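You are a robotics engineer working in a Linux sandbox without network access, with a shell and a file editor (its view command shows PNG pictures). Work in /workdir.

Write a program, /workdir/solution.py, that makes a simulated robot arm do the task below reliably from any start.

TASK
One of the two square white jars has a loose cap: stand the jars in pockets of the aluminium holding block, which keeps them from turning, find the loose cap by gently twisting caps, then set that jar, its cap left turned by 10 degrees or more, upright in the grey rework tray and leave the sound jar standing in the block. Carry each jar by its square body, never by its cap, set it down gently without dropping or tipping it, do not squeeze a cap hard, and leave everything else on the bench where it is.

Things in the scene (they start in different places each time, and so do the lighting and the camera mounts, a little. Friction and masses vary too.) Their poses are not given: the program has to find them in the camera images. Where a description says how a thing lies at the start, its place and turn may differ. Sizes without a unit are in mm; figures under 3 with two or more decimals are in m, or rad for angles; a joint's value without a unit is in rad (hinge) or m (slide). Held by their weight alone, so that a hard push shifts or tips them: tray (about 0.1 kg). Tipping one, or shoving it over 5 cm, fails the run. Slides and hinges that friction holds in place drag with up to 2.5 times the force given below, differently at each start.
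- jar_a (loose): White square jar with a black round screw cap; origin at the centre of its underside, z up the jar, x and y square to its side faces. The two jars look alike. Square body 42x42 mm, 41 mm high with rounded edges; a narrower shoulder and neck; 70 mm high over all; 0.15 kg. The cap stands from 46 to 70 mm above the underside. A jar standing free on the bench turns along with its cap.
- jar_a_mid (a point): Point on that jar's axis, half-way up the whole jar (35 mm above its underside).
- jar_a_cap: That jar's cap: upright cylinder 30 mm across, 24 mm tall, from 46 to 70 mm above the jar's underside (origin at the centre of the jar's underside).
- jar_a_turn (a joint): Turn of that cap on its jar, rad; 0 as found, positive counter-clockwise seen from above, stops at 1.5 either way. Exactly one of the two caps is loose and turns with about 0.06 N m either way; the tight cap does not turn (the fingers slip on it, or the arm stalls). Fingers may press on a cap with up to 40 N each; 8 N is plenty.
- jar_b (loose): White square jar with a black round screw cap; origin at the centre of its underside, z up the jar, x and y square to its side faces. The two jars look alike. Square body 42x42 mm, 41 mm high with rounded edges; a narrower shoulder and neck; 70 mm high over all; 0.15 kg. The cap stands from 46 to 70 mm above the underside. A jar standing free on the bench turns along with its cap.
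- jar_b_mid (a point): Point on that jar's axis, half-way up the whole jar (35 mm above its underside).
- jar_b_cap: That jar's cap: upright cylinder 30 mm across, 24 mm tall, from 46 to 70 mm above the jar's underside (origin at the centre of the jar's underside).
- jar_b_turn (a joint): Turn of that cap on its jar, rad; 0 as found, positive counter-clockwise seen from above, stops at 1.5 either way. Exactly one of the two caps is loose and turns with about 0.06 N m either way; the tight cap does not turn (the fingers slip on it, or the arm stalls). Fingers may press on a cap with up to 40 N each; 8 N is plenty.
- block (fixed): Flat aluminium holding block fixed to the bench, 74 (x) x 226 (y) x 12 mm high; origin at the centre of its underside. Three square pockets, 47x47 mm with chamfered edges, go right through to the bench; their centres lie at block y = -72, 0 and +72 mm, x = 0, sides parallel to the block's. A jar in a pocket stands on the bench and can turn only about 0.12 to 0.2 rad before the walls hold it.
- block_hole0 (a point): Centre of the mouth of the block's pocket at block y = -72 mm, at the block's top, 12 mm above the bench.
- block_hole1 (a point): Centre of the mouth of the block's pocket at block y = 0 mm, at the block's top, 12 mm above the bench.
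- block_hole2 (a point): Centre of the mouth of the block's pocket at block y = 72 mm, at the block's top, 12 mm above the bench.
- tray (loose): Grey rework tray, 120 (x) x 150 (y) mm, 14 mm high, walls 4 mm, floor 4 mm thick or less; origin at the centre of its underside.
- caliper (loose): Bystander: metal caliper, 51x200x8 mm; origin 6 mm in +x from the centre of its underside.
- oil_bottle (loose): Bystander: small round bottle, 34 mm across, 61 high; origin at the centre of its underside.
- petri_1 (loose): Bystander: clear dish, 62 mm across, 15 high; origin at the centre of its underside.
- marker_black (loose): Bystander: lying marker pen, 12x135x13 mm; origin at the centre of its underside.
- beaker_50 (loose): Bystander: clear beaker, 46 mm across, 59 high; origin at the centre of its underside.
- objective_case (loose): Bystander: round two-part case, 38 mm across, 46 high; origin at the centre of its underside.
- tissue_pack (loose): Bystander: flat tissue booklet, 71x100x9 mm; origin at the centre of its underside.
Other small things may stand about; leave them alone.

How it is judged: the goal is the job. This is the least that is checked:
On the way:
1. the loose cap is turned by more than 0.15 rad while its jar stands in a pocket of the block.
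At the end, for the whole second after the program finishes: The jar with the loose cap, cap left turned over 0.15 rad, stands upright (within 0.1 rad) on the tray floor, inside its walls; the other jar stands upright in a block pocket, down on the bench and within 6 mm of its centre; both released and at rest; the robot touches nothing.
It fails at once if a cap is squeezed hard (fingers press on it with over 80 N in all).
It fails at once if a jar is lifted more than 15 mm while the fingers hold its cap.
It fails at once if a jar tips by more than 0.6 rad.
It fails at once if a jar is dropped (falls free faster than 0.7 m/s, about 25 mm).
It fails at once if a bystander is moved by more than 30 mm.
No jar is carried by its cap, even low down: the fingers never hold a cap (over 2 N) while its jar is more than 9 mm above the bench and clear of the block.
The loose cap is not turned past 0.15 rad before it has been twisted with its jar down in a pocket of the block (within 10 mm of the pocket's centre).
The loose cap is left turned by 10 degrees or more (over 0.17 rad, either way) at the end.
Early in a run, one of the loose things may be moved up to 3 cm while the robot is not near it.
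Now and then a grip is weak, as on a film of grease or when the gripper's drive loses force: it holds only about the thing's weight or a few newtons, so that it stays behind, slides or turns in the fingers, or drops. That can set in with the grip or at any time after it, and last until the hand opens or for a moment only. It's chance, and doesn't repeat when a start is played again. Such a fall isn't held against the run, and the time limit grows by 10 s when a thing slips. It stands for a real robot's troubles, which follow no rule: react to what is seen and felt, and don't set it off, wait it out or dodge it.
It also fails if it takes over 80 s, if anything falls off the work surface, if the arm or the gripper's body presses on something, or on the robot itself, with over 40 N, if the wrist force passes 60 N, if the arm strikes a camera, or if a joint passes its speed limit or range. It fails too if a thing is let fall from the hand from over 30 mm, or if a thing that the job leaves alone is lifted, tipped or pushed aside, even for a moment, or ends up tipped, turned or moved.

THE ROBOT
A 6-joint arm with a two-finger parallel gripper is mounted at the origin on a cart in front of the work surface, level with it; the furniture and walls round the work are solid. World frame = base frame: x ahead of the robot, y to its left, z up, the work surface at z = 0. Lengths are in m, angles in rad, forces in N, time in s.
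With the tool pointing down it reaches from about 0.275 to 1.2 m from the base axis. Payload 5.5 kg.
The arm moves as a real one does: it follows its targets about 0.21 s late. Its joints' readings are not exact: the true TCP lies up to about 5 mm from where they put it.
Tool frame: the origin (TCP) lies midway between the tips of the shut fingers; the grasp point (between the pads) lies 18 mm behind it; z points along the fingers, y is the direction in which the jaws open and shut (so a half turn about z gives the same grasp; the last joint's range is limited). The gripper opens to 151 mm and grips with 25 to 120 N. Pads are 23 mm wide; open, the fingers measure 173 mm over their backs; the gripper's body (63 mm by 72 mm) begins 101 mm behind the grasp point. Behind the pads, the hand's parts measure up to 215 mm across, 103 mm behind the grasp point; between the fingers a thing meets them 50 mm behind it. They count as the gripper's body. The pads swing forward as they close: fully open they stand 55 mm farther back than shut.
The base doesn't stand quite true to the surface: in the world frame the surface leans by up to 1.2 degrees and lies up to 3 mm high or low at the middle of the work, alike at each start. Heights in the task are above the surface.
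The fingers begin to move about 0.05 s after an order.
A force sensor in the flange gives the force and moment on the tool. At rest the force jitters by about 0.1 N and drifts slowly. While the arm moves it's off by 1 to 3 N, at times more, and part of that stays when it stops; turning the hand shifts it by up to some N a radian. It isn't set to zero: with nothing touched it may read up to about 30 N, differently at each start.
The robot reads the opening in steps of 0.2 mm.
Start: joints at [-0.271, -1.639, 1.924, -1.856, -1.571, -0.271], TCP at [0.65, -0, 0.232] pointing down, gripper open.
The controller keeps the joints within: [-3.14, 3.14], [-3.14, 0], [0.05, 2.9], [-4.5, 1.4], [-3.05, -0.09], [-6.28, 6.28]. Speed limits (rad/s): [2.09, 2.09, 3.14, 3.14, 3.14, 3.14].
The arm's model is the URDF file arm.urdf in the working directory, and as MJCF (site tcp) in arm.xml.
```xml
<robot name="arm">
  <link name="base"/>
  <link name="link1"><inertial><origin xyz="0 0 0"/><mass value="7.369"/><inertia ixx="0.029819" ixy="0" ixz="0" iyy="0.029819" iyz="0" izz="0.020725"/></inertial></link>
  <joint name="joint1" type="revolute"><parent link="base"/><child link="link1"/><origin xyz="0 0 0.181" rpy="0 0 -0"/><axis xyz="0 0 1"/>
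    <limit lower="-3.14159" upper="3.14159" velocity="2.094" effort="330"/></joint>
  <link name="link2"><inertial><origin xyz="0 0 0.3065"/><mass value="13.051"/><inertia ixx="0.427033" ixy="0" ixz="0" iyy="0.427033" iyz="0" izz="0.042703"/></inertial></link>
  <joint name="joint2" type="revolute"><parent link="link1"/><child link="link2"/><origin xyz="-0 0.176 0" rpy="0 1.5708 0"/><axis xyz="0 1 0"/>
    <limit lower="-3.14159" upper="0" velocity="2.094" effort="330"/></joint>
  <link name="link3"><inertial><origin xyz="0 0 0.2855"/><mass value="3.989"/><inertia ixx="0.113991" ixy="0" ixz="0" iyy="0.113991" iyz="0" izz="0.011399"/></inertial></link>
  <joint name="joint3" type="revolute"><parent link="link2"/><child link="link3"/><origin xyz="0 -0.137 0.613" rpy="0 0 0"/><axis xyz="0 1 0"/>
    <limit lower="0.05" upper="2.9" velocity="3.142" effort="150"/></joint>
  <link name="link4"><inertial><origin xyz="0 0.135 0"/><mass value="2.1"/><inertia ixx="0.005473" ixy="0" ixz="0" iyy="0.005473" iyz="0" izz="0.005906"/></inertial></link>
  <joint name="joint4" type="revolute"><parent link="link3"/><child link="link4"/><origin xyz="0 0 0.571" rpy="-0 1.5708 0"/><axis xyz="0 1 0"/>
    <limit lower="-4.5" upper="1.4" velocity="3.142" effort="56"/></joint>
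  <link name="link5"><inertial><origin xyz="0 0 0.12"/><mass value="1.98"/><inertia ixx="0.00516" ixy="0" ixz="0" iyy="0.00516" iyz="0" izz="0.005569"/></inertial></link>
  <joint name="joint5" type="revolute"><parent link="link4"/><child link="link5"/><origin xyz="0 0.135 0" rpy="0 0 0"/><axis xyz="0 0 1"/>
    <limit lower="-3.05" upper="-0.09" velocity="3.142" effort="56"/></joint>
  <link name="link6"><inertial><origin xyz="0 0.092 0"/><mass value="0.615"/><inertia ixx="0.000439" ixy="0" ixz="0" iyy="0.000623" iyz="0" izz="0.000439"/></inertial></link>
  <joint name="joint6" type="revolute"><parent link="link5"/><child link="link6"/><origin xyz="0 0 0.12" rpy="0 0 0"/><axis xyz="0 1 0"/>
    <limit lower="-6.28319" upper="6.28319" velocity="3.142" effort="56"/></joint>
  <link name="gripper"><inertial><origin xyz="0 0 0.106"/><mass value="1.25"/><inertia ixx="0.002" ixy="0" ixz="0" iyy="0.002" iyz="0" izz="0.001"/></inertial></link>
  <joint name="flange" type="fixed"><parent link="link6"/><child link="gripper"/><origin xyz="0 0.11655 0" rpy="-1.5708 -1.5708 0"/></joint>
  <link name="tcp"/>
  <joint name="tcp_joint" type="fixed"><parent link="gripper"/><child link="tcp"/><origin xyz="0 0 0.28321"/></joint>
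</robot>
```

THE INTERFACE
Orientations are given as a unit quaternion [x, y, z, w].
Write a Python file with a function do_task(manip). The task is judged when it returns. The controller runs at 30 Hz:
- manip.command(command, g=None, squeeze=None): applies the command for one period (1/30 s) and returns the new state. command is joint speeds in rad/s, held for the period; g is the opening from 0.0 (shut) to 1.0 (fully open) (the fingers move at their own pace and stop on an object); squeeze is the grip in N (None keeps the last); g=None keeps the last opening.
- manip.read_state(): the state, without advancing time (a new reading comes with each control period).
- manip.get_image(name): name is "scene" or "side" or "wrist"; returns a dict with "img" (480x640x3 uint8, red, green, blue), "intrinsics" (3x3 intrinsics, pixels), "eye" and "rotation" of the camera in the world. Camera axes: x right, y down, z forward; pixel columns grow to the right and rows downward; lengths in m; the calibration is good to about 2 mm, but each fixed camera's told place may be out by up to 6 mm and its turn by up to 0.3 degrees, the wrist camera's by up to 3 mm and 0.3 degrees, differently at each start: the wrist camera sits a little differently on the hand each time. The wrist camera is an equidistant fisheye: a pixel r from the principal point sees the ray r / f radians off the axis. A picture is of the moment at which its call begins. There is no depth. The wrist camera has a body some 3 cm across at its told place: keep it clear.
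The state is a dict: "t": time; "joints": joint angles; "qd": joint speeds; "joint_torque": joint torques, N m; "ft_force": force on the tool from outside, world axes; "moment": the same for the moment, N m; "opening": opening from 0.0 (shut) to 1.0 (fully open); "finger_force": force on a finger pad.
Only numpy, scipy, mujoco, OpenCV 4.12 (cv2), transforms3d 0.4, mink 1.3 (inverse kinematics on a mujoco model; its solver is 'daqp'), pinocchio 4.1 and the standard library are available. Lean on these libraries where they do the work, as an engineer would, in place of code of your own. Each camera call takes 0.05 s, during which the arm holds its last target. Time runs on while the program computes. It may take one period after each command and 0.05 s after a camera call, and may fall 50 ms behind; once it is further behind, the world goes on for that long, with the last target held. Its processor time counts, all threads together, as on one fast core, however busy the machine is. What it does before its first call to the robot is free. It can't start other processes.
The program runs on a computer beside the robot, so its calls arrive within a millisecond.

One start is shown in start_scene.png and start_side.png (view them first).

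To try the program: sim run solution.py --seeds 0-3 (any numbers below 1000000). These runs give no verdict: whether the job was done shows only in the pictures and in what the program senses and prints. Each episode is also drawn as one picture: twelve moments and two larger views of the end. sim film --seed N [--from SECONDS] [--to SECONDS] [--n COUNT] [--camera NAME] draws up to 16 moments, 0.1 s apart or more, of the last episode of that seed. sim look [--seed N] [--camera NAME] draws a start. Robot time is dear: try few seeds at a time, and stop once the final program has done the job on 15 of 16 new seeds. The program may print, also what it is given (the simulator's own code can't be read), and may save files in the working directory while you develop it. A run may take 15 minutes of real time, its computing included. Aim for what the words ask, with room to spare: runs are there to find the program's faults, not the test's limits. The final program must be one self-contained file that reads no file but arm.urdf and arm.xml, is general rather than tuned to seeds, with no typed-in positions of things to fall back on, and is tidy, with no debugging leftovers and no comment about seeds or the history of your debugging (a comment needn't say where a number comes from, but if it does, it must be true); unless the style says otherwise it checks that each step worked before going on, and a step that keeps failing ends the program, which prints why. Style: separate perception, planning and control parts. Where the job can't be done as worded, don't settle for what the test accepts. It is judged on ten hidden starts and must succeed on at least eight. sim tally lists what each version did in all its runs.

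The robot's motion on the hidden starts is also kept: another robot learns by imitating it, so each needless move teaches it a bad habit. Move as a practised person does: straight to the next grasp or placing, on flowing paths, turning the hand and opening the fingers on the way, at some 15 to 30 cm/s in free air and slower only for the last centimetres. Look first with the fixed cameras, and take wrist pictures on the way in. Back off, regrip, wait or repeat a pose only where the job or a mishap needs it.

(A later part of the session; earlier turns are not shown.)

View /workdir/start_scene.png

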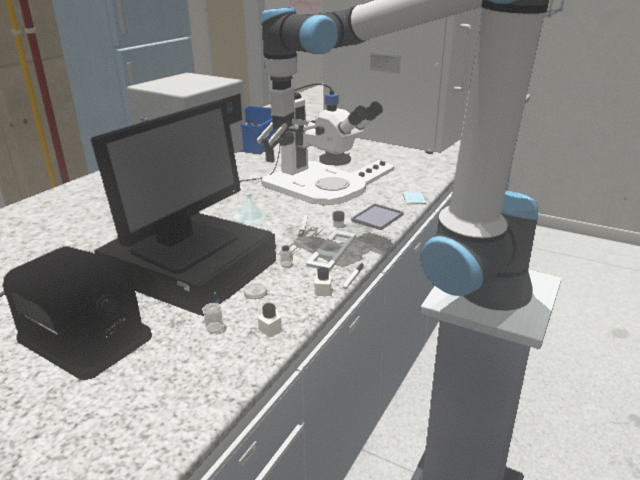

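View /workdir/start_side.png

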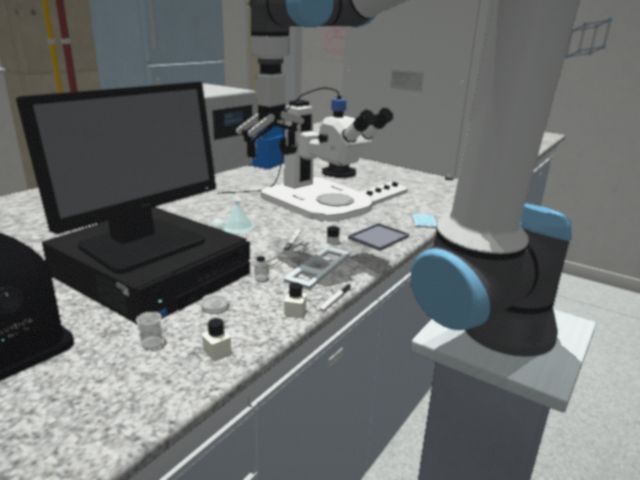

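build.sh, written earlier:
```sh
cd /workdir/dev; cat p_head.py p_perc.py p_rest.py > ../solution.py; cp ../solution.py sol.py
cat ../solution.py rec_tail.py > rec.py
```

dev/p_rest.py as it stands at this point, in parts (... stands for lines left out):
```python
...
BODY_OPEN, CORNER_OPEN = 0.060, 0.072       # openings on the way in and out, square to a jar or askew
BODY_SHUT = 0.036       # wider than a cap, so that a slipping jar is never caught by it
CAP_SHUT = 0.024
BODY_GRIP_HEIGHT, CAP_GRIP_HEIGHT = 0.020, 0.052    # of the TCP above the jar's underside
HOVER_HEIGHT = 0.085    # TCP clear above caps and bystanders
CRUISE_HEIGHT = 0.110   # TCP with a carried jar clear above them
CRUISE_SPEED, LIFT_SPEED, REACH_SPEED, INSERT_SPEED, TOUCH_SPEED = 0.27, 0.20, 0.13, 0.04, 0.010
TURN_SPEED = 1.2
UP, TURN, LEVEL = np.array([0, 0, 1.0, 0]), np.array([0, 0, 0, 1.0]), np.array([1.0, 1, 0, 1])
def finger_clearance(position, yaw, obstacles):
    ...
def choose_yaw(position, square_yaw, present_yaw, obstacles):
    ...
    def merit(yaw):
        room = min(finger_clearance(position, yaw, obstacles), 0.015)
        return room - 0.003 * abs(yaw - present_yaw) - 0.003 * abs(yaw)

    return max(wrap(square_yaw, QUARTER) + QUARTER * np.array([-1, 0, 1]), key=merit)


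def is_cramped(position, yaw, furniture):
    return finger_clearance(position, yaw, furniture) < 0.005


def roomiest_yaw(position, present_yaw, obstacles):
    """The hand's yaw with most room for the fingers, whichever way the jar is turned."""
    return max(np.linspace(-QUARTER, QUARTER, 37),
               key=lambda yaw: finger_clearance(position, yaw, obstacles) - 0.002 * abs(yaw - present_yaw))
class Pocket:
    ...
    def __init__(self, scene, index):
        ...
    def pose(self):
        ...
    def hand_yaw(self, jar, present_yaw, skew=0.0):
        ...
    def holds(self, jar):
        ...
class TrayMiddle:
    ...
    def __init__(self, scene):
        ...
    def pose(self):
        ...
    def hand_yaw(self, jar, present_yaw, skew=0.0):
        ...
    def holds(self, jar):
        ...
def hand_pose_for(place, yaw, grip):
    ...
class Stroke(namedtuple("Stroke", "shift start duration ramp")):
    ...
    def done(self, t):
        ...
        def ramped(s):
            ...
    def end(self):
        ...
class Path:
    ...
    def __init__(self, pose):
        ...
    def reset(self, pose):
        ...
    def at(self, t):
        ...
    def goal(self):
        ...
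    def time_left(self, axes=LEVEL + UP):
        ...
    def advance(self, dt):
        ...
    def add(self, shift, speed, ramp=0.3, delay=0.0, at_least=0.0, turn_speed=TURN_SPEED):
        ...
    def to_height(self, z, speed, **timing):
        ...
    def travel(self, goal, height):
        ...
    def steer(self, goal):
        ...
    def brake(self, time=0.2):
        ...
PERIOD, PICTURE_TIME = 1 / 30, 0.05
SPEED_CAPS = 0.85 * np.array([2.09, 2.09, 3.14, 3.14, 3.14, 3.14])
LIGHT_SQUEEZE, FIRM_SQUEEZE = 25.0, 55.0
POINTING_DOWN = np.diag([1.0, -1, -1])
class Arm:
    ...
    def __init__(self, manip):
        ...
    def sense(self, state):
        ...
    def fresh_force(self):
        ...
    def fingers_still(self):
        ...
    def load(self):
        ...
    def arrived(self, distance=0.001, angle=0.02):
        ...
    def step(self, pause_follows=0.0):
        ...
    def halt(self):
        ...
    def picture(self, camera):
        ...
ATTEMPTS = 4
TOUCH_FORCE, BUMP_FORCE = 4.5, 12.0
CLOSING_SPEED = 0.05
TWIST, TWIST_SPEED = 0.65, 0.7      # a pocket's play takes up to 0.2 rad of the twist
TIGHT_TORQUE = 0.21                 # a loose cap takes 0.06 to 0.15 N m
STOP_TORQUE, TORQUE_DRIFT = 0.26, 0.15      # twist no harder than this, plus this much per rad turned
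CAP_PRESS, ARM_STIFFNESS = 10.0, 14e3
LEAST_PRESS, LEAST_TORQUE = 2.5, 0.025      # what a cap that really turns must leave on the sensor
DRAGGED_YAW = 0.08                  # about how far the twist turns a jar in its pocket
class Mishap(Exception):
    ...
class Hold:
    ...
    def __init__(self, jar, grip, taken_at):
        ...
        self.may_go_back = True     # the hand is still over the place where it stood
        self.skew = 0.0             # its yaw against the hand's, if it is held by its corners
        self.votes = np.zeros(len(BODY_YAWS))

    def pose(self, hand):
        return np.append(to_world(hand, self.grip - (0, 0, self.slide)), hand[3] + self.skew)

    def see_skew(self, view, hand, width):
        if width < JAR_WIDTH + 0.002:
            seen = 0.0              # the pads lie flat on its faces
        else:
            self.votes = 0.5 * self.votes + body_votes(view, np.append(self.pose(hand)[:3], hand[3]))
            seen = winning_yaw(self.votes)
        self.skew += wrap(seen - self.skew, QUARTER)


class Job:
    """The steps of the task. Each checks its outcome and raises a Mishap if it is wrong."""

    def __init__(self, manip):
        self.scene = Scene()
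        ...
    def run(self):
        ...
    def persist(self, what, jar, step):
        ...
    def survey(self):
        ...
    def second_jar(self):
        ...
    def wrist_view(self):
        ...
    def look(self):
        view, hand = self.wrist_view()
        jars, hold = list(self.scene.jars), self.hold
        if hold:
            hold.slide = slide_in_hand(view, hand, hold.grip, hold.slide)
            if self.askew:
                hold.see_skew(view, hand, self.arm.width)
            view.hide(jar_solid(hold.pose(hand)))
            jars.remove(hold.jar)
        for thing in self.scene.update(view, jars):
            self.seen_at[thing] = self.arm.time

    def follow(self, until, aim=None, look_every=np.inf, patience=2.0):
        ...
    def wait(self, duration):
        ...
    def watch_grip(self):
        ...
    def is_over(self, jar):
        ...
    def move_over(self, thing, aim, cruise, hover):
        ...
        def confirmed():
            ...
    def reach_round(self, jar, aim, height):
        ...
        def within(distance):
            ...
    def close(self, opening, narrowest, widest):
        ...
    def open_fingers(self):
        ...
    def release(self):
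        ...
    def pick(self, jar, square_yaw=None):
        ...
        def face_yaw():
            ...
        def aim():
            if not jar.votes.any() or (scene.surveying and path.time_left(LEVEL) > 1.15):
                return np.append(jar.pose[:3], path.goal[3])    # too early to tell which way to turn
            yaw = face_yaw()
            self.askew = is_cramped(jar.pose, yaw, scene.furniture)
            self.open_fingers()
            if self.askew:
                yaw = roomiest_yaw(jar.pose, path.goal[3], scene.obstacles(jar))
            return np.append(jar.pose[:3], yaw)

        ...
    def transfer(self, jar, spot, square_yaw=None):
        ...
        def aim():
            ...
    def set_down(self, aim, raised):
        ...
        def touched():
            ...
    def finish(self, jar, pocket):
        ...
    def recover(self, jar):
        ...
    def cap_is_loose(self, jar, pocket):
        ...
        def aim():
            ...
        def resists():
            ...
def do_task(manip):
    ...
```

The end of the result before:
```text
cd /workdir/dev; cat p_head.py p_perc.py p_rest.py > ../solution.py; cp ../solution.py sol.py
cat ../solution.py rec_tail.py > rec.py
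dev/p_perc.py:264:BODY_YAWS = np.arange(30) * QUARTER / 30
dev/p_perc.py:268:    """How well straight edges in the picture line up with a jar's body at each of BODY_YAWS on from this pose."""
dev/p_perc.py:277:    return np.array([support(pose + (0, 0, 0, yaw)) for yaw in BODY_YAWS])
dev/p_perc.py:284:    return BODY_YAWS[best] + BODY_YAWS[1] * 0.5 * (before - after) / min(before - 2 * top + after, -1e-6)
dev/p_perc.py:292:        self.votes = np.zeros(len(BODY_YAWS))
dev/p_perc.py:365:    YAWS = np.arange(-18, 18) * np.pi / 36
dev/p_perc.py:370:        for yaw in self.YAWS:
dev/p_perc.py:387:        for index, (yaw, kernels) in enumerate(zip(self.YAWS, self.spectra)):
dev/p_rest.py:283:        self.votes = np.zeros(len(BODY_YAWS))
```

```bash
cd /workdir; python - <<'E'
def sub(s,a,b):
    assert s.count(a)==1,(s.count(a),a); return s.replace(a,b)
r=open('dev/p_rest.py').read()
r=sub(r,'''def is_cramped(position, yaw, furniture):
    return finger_clearance(position, yaw, furniture) < 0.005
''','''def is_cramped(position, yaw, furniture, was_cramped):
    """Whether the fingers lack room at this yaw; a borderline case keeps its last answer."""
    return finger_clearance(position, yaw, furniture) < (0.012 if was_cramped else 0.005)
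''')
r=sub(r,"is_cramped(jar.pose, yaw, scene.furniture)","is_cramped(jar.pose, yaw, scene.furniture, self.askew)")
open('dev/p_rest.py','w').write(r)
E
sh dev/build.sh
cat > dev/dbg_tail.py <<'E'

_ss=Hold.see_skew
def ss(self,view,hand,width):
    _ss(self,view,hand,width); print('  skew %.3f w %.1f hand %s vote %.2f slide %.1f'%(self.skew,width*1000,hand.round(3),self.votes.max(),self.slide*1000))
Hold.see_skew=ss
_cl=Job.close
def cl(self,o,a,b):
    print('%.1f close askew=%s pose %s clearance %.0f'%(self.arm.time,self.askew,self.arm.pose.round(3),1000*finger_clearance(self.arm.pose,self.arm.pose[3],self.scene.furniture)))
    _cl(self,o,a,b)
Job.close=cl
_rl=Job.release
def rl(self):
    if self.hold: print('%.1f release yaw-in-block %.3f force %s'%(self.arm.time,wrap(self.arm.pose[3]+self.hold.skew-self.scene.block.pose[3],QUARTER),self.arm.fresh_force.round(1)))
    _rl(self)
Job.release=rl
E
cat solution.py dev/dbg_tail.py > dev/dbg.py; sim run dev/dbg.py --seeds 2007
```

```text
seed 2007: ran (26.92 s)
  peaks (forces smoothed over 0.04 s; joint_speed as a share of its limit): {'wrist_N': 17.25, 'joint_speed': 0.59}
  printed:
    3.3 close askew=False pose [ 0.393  0.291  0.021 -0.373] clearance 163
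    6.6 release yaw-in-block 0.000 force [-2.9 -0.7 12.5]
    9.4 close askew=True pose [ 0.57   0.331  0.022 -0.   ] clearance 3
      skew 0.719 w 56.7 hand [0.57  0.331 0.021 0.   ] vote 0.19 slide 0.0
      skew 0.645 w 56.5 hand [ 0.569  0.331  0.026 -0.   ] vote 0.37 slide 0.2
      skew -0.002 w 56.5 hand [ 0.569  0.327  0.079 -0.002] vote 1.03 slide 0.1
      skew -0.681 w 56.5 hand [ 0.562  0.271  0.108 -0.04 ] vote 0.92 slide 0.1
      skew -0.677 w 56.5 hand [0.551 0.18  0.11  0.058] vote 0.92 slide 0.0
      skew -0.682 w 56.5 hand [0.539 0.087 0.11  0.427] vote 1.19 slide -0.0
      skew -0.683 w 56.5 hand [0.532 0.032 0.11  0.742] vote 1.31 slide 0.0
      skew -0.682 w 56.5 hand [0.53  0.008 0.086 0.934] vote 1.21 slide 0.0
      skew -0.681 w 56.5 hand [0.529 0.005 0.054 0.952] vote 1.00 slide 0.0
    13.5 release yaw-in-block 0.000 force [-3.9  2.  11.8]
    14.3 close askew=True pose [0.53  0.005 0.051 0.955] clearance 90
    15.5 s, cap twisted by 0.14 rad: 0.335 N m, press 12.3 N
    18.1 close askew=True pose [ 0.491  0.144  0.053 -0.051] clearance 80
    19.9 s, cap twisted by 0.60 rad: 0.125 N m, press 10.8 N
    20.7 close askew=False pose [0.491 0.144 0.022 0.357] clearance 76
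    24.6 release yaw-in-block 0.081 force [-0.9  3.7 11.7]
    Done: the jar with the loose cap stands in the tray.
seed 2007 drawn, picture: /workdir/pics/film_92_2007.png
1 run
```

```bash
cd /workdir; cat > dev/skew_tail.py <<'E'

_S={}
_pk=Job.pick
def pk(self,jar,square_yaw=None):
    _S['jar']=jar; _S['s']=SKEWS[self.scene.jars.index(jar)]
    _pk(self,jar,square_yaw)
    print('  prior skew %.3f'%wrap(jar.yaw-self.arm.pose[3],QUARTER))
Job.pick=pk
def is_cramped(*a): return True
def roomiest_yaw(position,present,obstacles):
    return choose_yaw(position,_S['jar'].yaw-_S['s'],present,obstacles) if _S.get('far',0) else present+wrap(_S['jar'].yaw-_S['s']-present,QUARTER)
def _c(self,jar,pocket):
    self.path.to_height(.11,.2)
    self.follow(lambda:self.arm.arrived(.004),look_every=.2)
    print('  final jar yaws in block',[round(wrap(j.yaw-self.scene.block.pose[3],QUARTER),3) for j in self.scene.jars])
    raise TaskError('test end')
Job.cap_is_loose=_c
E
for c in "1 (0.15,-0.45)" "3 (-0.3,0.58)"; do set -- $c; (cat solution.py dev/dbg_tail.py dev/skew_tail.py; echo "SKEWS=$2"; cat dev/rec_tail.py) > dev/dbg.py; sim run dev/dbg.py --seeds $1 | tee dev/last.log; mv $(grep -o 'data/run_.*pkl' dev/last.log) data/k$1.pkl; done
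```

```text
seed 1: ran (18.78 s)
  peaks (forces smoothed over 0.04 s; joint_speed as a share of its limit): {'wrist_N': 14.19, 'joint_speed': 0.38}
  printed:
    2.8 close askew=True pose [ 0.463  0.2    0.022 -0.367] clearance 92
      skew 0.000 w 40.9 hand [ 0.463  0.2    0.021 -0.364] vote 0.00 slide 0.0
      prior skew 0.150
      skew 0.000 w 41.1 hand [ 0.462  0.2    0.026 -0.364] vote 0.00 slide 0.2
      skew 0.000 w 41.1 hand [ 0.463  0.197  0.079 -0.35 ] vote 0.00 slide 0.1
      skew 0.000 w 41.1 hand [ 0.469  0.152  0.108 -0.171] vote 0.00 slide 0.1
      skew 0.000 w 41.1 hand [ 0.473  0.111  0.11  -0.007] vote 0.00 slide 0.0
      skew 0.000 w 41.1 hand [0.475 0.094 0.091 0.058] vote 0.00 slide -0.1
      skew 0.000 w 41.1 hand [0.475 0.093 0.056 0.065] vote 0.00 slide 0.2
    6.7 release yaw-in-block 0.000 force [ 0.9 -0.2  0.7]
    10.0 close askew=True pose [0.466 0.42  0.022 0.527] clearance 95
      skew -0.452 w 53.9 hand [0.466 0.42  0.02  0.527] vote 0.52 slide 0.0
      prior skew -0.450
    10.8 s, standing the second jar in the block: the grip is too weak
    10.8 release yaw-in-block 0.008 force [  3.2   1.3 -10.4]
    11.8 close askew=True pose [0.466 0.42  0.022 0.527] clearance 95
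      skew 0.000 w 41.1 hand [0.466 0.42  0.02  0.527] vote 0.00 slide 0.0
      prior skew -0.451
      skew 0.000 w 41.1 hand [0.466 0.42  0.026 0.527] vote 0.00 slide 0.1
      skew 0.000 w 41.1 hand [0.467 0.416 0.079 0.523] vote 0.00 slide -0.0
      skew 0.000 w 41.1 hand [0.469 0.359 0.108 0.468] vote 0.00 slide -0.0
      skew 0.000 w 41.1 hand [0.472 0.268 0.11  0.379] vote 0.00 slide 0.0
      skew 0.000 w 41.1 hand [0.476 0.174 0.11  0.287] vote 0.00 slide 0.2
      skew 0.000 w 41.1 hand [0.479 0.079 0.11  0.195] vote 0.00 slide 0.0
      skew 0.000 w 41.1 hand [0.482 0.005 0.11  0.121] vote 0.00 slide 0.3
      skew 0.000 w 41.1 hand [ 0.484 -0.039  0.106  0.078] vote 0.00 slide 0.0
      skew 0.000 w 41.1 hand [ 0.485 -0.051  0.078  0.067] vote 0.00 slide 0.0
      skew 0.000 w 41.1 hand [ 0.485 -0.052  0.048  0.066] vote 0.00 slide 0.1
    16.4 release yaw-in-block 0.000 force [-2.8  2.5 13.4]
      final jar yaws in block [np.float64(0.005), np.float64(0.01)]
    Stopped: test end
    REC data/run_874da5.pkl
seed 1 drawn, picture: /workdir/pics/film_93_1.png
1 run
seed 3: ran (16.48 s)
  peaks (forces smoothed over 0.04 s; joint_speed as a share of its limit): {'wrist_N': 12.45, 'joint_speed': 0.51}
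  printed:
    3.2 close askew=True pose [ 0.399  0.297  0.022 -0.421] clearance 161
      skew -0.270 w 48.0 hand [ 0.399  0.297  0.02  -0.421] vote 0.36 slide 0.0
      prior skew -0.301
      skew -0.269 w 47.8 hand [ 0.399  0.297  0.026 -0.421] vote 0.60 slide 0.3
      skew -0.274 w 47.8 hand [ 0.401  0.293  0.079 -0.403] vote 0.55 slide 0.3
      skew -0.271 w 47.8 hand [ 0.423  0.242  0.108 -0.184] vote 0.57 slide 0.2
      skew -0.277 w 47.8 hand [0.458 0.159 0.11  0.164] vote 0.38 slide 0.2
      skew -0.266 w 47.8 hand [0.474 0.119 0.107 0.333] vote 0.59 slide 0.1
      skew -0.267 w 47.8 hand [0.479 0.109 0.079 0.379] vote 0.78 slide 0.1
      skew -0.266 w 47.8 hand [0.479 0.107 0.049 0.377] vote 0.81 slide 0.2
    6.9 release yaw-in-block 0.000 force [-3.   0.2 10.3]
    9.8 close askew=True pose [0.45  0.349 0.022 0.822] clearance 98
      skew 0.581 w 55.9 hand [0.451 0.349 0.021 0.822] vote 0.19 slide 0.0
      prior skew 0.580
      skew 0.592 w 55.7 hand [0.45  0.349 0.026 0.821] vote 0.22 slide 0.4
      skew 0.578 w 55.7 hand [0.451 0.345 0.079 0.825] vote 0.39 slide 0.3
      skew 0.572 w 55.7 hand [0.458 0.289 0.108 0.865] vote 0.66 slide 0.3
      skew 0.573 w 55.7 hand [0.468 0.198 0.11  0.93 ] vote 0.65 slide 0.3
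      skew 0.568 w 55.7 hand [0.479 0.104 0.11  0.998] vote 0.78 slide 0.3
      skew 0.556 w 55.7 hand [0.488 0.021 0.11  1.058] vote 0.63 slide 0.3
      skew 0.558 w 55.7 hand [ 0.492 -0.024  0.107  1.093] vote 0.59 slide 0.2
      skew 0.555 w 55.7 hand [ 0.494 -0.036  0.079  1.113] vote 0.64 slide 0.3
      skew 0.565 w 55.7 hand [ 0.495 -0.037  0.049  1.122] vote 0.66 slide 0.3
    14.1 release yaw-in-block 0.010 force [-2.7  2.   9.2]
      final jar yaws in block [np.float64(-0.013), np.float64(0.017)]
    Stopped: test end
    REC data/run_a7e8ed.pkl
seed 3 drawn, picture: /workdir/pics/film_94_3.png
1 run
```

```bash
cd /workdir; python - <<'E'
def sub(s,a,b):
    assert s.count(a)==1,(s.count(a),a); return s.replace(a,b)
r=open('dev/p_rest.py').read()
r=sub(r,'''    def see_skew(self, view, hand, width):
        if width < JAR_WIDTH + 0.002:
            seen = 0.0              # the pads lie flat on its faces
        else:
            self.votes = 0.5 * self.votes + body_votes(view, np.append(self.pose(hand)[:3], hand[3]))
            seen = winning_yaw(self.votes)
        self.skew += wrap(seen - self.skew, QUARTER)
''','''    def see_skew(self, view, hand, width):
        """The fingers hide much of the body, so only yaws near the last one are believed."""
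        if width < JAR_WIDTH + 0.002:
            seen = 0.0              # the pads lie flat on its faces
        else:
            self.votes = 0.5 * self.votes + body_votes(view, np.append(self.pose(hand)[:3], hand[3]))
            seen = winning_yaw((self.votes + 0.05) * np.exp(-(wrap(BODY_YAWS - self.skew, QUARTER) / 0.2) ** 2))
        self.skew += wrap(seen - self.skew, QUARTER)
''')
r=sub(r,'''        if self.askew:
            self.hold.see_skew(view, hand, arm.width)
''','''        if self.askew:
            self.hold.skew = wrap(jar.yaw - hand[3], QUARTER)
            self.hold.see_skew(view, hand, arm.width)
''')
open('dev/p_rest.py','w').write(r)
E
sh dev/build.sh; awk 'length>120' solution.py; cat solution.py dev/dbg_tail.py > dev/dbg.py; sim run dev/dbg.py --seeds 2007
```

```text
seed 2007: ran (26.57 s)
  peaks (forces smoothed over 0.04 s; joint_speed as a share of its limit): {'wrist_N': 18.05, 'joint_speed': 0.48}
  printed:
    3.3 close askew=False pose [ 0.393  0.291  0.021 -0.373] clearance 163
    6.6 release yaw-in-block 0.000 force [-2.9 -0.7 12.5]
    9.4 close askew=True pose [ 0.57   0.331  0.022 -0.   ] clearance 3
      skew -0.776 w 56.7 hand [0.57  0.331 0.021 0.   ] vote 0.19 slide 0.0
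      skew -0.846 w 56.5 hand [ 0.569  0.331  0.026 -0.   ] vote 0.37 slide 0.2
      skew -0.833 w 56.5 hand [ 0.569  0.327  0.079 -0.003] vote 1.03 slide 0.1
      skew -0.741 w 56.5 hand [ 0.562  0.271  0.108 -0.079] vote 0.89 slide 0.1
      skew -0.701 w 56.5 hand [ 0.551  0.18   0.11  -0.22 ] vote 0.97 slide 0.2
      skew -0.690 w 56.5 hand [ 0.539  0.086  0.11  -0.401] vote 1.22 slide 0.1
      skew -0.686 w 56.5 hand [ 0.532  0.031  0.11  -0.526] vote 1.25 slide 0.1
      skew -0.685 w 56.5 hand [ 0.53   0.008  0.086 -0.6  ] vote 1.10 slide 0.1
      skew -0.686 w 56.5 hand [ 0.529  0.006  0.054 -0.609] vote 0.96 slide 0.2
    13.5 release yaw-in-block 0.000 force [-2.4  1.8 10.7]
    14.4 close askew=True pose [ 0.53   0.005  0.051 -0.612] clearance 70
    15.6 s, cap twisted by 0.12 rad: 0.319 N m, press 11.2 N
    17.7 close askew=True pose [ 0.491  0.144  0.054 -0.052] clearance 80
    19.6 s, cap twisted by 0.60 rad: 0.139 N m, press 10.2 N
    20.4 close askew=False pose [0.491 0.144 0.022 0.357] clearance 76
    24.2 release yaw-in-block 0.081 force [-0.7  3.4 10.6]
    Done: the jar with the loose cap stands in the tray.
seed 2007 drawn, picture: /workdir/pics/film_95_2007.png
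1 run
```

View /workdir/pics/film_95_2007.png

```bash
cd /workdir; md5sum solution.py; sim run solution.py --seeds 3000-3003
```

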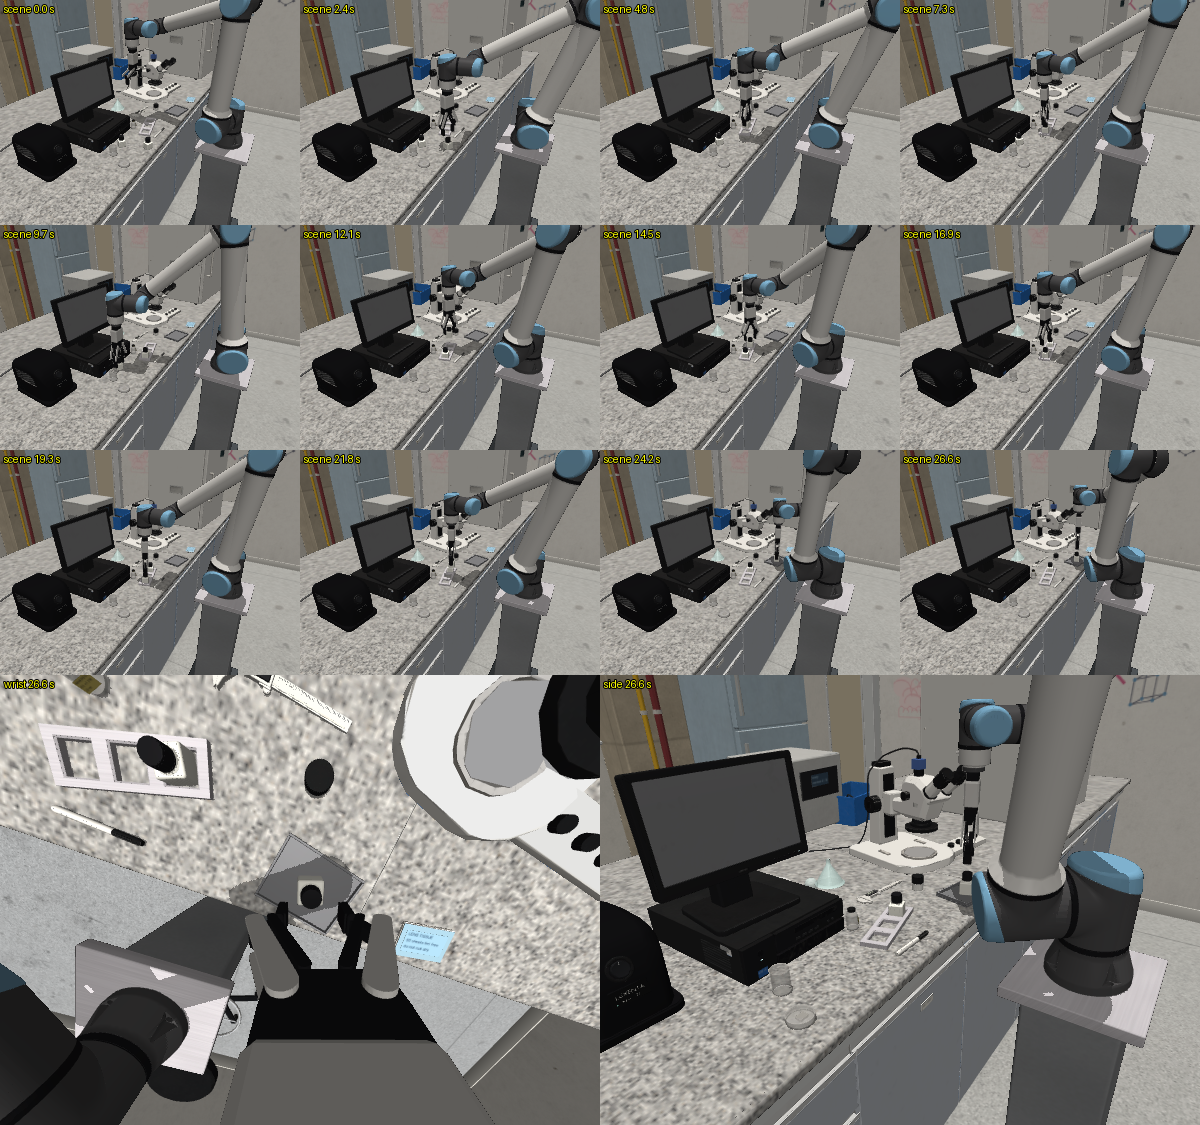

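```text
a83aa3226ce19a2291d19a6cd813d150  solution.py
seed 3000: ran (27.12 s)
  peaks (forces smoothed over 0.04 s; joint_speed as a share of its limit): {'wrist_N': 16.64, 'joint_speed': 0.4}
  printed:
    16.4 s, cap twisted by 0.10 rad: 0.358 N m, press 10.3 N
    20.4 s, cap twisted by 0.60 rad: 0.115 N m, press 8.8 N
    Done: the jar with the loose cap stands in the tray.
seed 3001: ran (26.5 s)
  peaks (forces smoothed over 0.04 s; joint_speed as a share of its limit): {'wrist_N': 17.48, 'joint_speed': 0.51}
  printed:
    15.6 s, cap twisted by 0.08 rad: 0.344 N m, press 12.7 N
    19.6 s, cap twisted by 0.60 rad: 0.038 N m, press 8.6 N
    Done: the jar with the loose cap stands in the tray.
seed 3002: ran (22.78 s)
  peaks (forces smoothed over 0.04 s; joint_speed as a share of its limit): {'wrist_N': 16.62, 'joint_speed': 0.4}
  printed:
    16.2 s, cap twisted by 0.60 rad: 0.105 N m, press 8.0 N
    Done: the jar with the loose cap stands in the tray.
seed 3003: ran (27.4 s)
  peaks (forces smoothed over 0.04 s; joint_speed as a share of its limit): {'wrist_N': 11.06, 'joint_speed': 0.52}
  printed:
    8.1 s, standing the first jar in the block: the hand did not get there, or did not see what it should
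    16.1 s, standing the first jar in the block: the hand did not get there, or did not see what it should
    20.9 s, standing the first jar in the block: the grip is too weak
    26.1 s, standing the first jar in the block: the hand did not get there, or did not see what it should
    Stopped: standing the first jar in the block keeps failing: the hand did not get there, or did not see what it should
seed 3000 drawn, picture: /workdir/pics/film_99_3000.png
seed 3001 drawn, picture: /workdir/pics/film_99_3001.png
seed 3002 drawn, picture: /workdir/pics/film_99_3002.png
seed 3003 drawn, picture: /workdir/pics/film_99_3003.png
4 run
```

View /workdir/pics/film_99_3003.png

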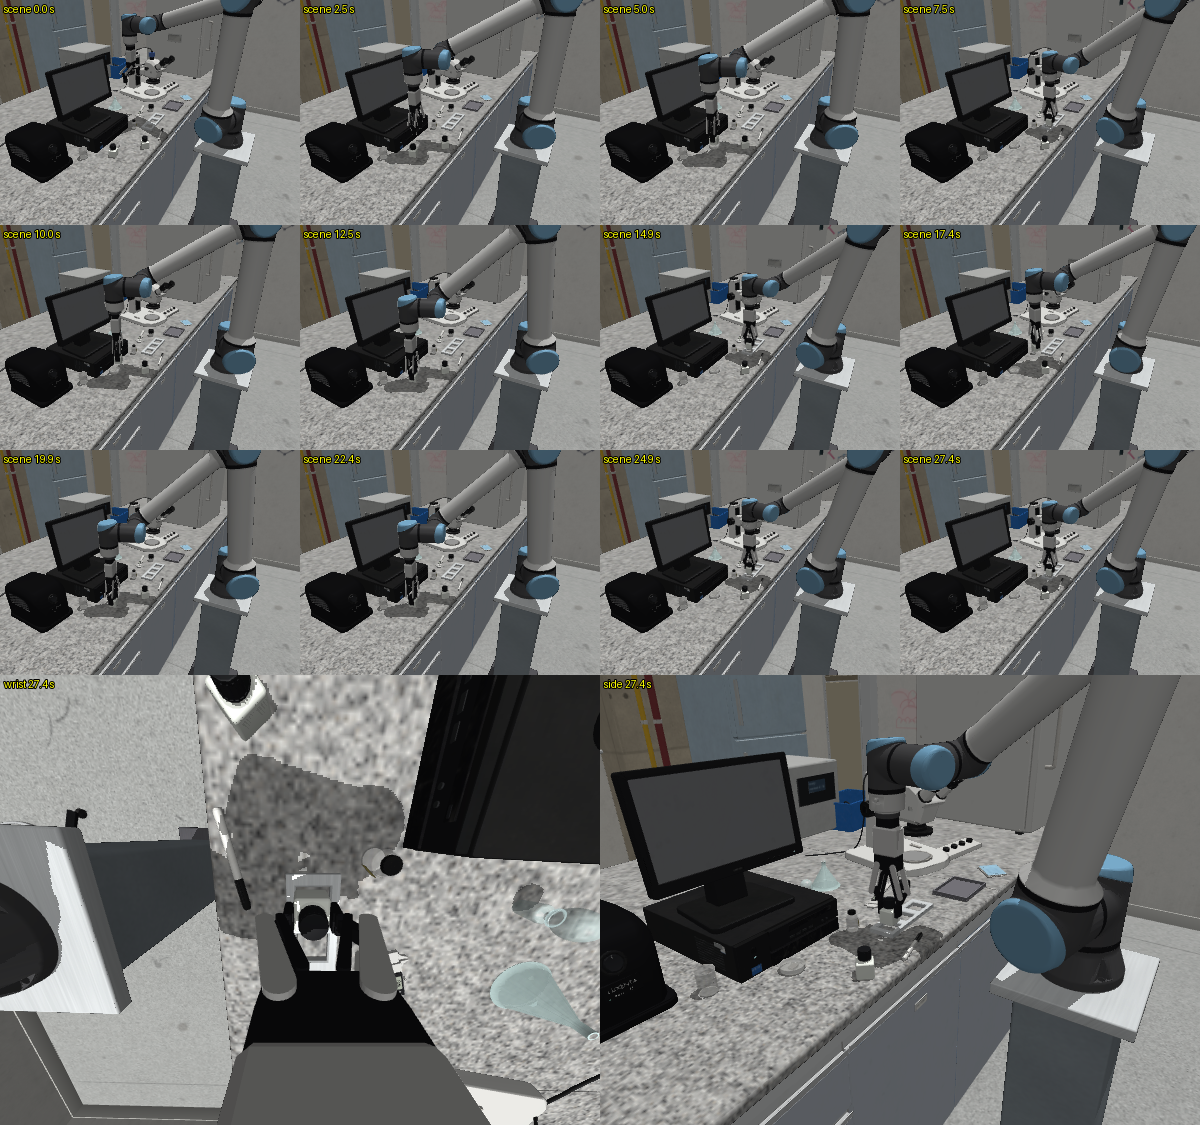

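```bash
cd /workdir; cat > dev/t.py <<'E'

_tr=Job.transfer
def tr(self,jar,spot,sq=None):
    np.set_printoptions(precision=3,suppress=True,linewidth=200)
    ob=self.scene.obstacles(jar)
    print('hand',self.arm.pose,'spot',spot.pose,'byst',self.scene.bystanders,[(round(y,2),round(finger_clearance(spot.pose,y,ob)*1000)) for y in wrap(spot.pose[3],QUARTER)+QUARTER*np.array([-1,0,1])])
    _tr(self,jar,spot,sq)
Job.transfer=tr
def rc(self,jar): raise TaskError('dbg')
Job.recover=rc
E
cat solution.py dev/t.py dev/rec_tail.py > dev/dbg.py; sim run dev/dbg.py --seeds 3003 | tee dev/last.log; mv $(grep -o 'data/run_.*pkl' dev/last.log) data/r3003.pkl
cat > dev/b.py <<'E'
import sol,replay,numpy as np,sys
from sol import *
import os; os.chdir('/workdir')
np.set_printoptions(precision=4,suppress=True,linewidth=200)
_u=Thing.update
def u(self,view,reach,taken=()):
    if self.outline is not block_outline: return _u(self,view,reach,taken)
    e=self.outline(to_local(self.pose,view.eye))
    vis=sample(view.clear,view.project(to_world(self.pose,e.points))).min(1).mean()
    sc=search_edges(view,self.pose,e,reach,3*self.contrast,self.share)[1]
    n=len(match_edges(view,self.pose,e,3,self.contrast).points)
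    r=_u(self,view,reach,taken); print('eye',view.eye,'vis %.2f score %.2f n %d/%d'%(vis,sc,n,len(e.points)),r,self.pose); return r
Thing.update=u
try: do_task(replay.M(sys.argv[1]))
except replay.Done: pass
E
cd dev; python b.py 3003
```

```text
seed 3003: ran (9.37 s)
  peaks (forces smoothed over 0.04 s; joint_speed as a share of its limit): {'wrist_N': 6.08, 'joint_speed': 0.52}
  printed:
    hand [0.515 0.439 0.02  0.243] spot [ 0.484  0.075 -0.001  0.038] byst [(array([0.566, 0.138], dtype=float32), 0.017), (array([0.516, 0.01 ], dtype=float32), 0.023), (array([ 0.584, -0.146], dtype=float32), 0.019)] [(np.float64(-1.53), 25), (np.float64(0.04), -3), (np.float64(1.61), 25)]
    8.1 s, standing the first jar in the block: the hand did not get there, or did not see what it should
    Stopped: dbg
    REC data/run_1c594b.pkl
seed 3003 drawn, picture: /workdir/pics/film_100_3003.png
1 run
eye [0.7327 0.0253 0.4507] vis 0.38 score 0.84 n 18/48 True [0.4889 0.0038 0.0001 0.031 ]
eye [0.688  0.0801 0.4355] vis 0.46 score 0.81 n 22/48 True [0.4896 0.0022 0.0006 0.0345]
eye [0.6278 0.1546 0.4151] vis 0.79 score 0.81 n 37/48 True [ 0.489   0.002  -0.      0.0343]
eye [0.6018 0.229  0.3943] vis 0.96 score 0.85 n 46/48 True [ 0.4884  0.0021 -0.0005  0.0346]
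eye [0.6013 0.3055 0.3738] vis 1.00 score 0.80 n 48/48 True [ 0.4878  0.0021 -0.0011  0.0352]
eye [0.6015 0.3882 0.3532] vis 0.73 score 0.84 n 35/48 True [ 0.4871  0.0021 -0.0016  0.0382]
eye [0.6005 0.4419 0.3399] vis 0.56 score 0.85 n 27/48 True [ 0.4867  0.0022 -0.0017  0.0397]
eye [0.5985 0.4692 0.3277] vis 0.50 score 0.85 n 24/48 True [ 0.4864  0.0026 -0.0014  0.0391]
eye [0.5979 0.4725 0.3021] vis 0.40 score 0.83 n 19/48 True [ 0.4863  0.003  -0.0012  0.038 ]
eye [0.5975 0.4728 0.2654] vis 0.21 score 0.60 n 10/48 False [ 0.4863  0.003  -0.0012  0.038 ]
eye [0.5967 0.4727 0.2479] vis 0.15 score 0.47 n 7/48 False [ 0.4863  0.003  -0.0012  0.038 ]
eye [0.5963 0.4701 0.3006] vis 0.42 score 0.84 n 20/48 True [ 0.4861  0.0032 -0.001   0.0351]
eye [0.5826 0.4299 0.33  ] vis 1.00 score 0.83 n 48/48 True [ 0.4863  0.0027 -0.0009  0.035 ]
eye [0.5535 0.3598 0.332 ] vis 0.19 score 0.65 n 9/48 False [ 0.4863  0.0027 -0.0009  0.035 ]
eye [0.5172 0.2788 0.332 ] vis 0.06 score 0.28 n 3/48 False [ 0.4863  0.0027 -0.0009  0.035 ]
eye [0.4902 0.2168 0.3319] vis 0.04 score 0.18 n 2/48 False [ 0.4863  0.0027 -0.0009  0.035 ]
eye [0.4723 0.1745 0.3285] vis 0.19 score 0.49 n 0/48 False [ 0.4863  0.0027 -0.0009  0.035 ]
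eye [0.4681 0.1639 0.3003] vis 0.19 score 0.55 n 0/48 False [ 0.4863  0.0027 -0.0009  0.035 ]
eye [0.4671 0.1627 0.2725] vis 0.17 score 0.55 n 1/48 False [ 0.4863  0.0027 -0.0009  0.035 ]
eye [0.4669 0.1626 0.2669] vis 0.19 score 0.54 n 1/48 False [ 0.4863  0.0027 -0.0009  0.035 ]
eye [0.4669 0.1626 0.2662] vis 0.19 score 0.57 n 1/48 False [ 0.4863  0.0027 -0.0009  0.035 ]
eye [0.4669 0.1626 0.2662] vis 0.19 score 0.57 n 1/48 False [ 0.4863  0.0027 -0.0009  0.035 ]
eye [0.4669 0.1626 0.2662] vis 0.19 score 0.57 n 1/48 False [ 0.4863  0.0027 -0.0009  0.035 ]
8.1 s, standing the first jar in the block: the hand did not get there, or did not see what it should
```

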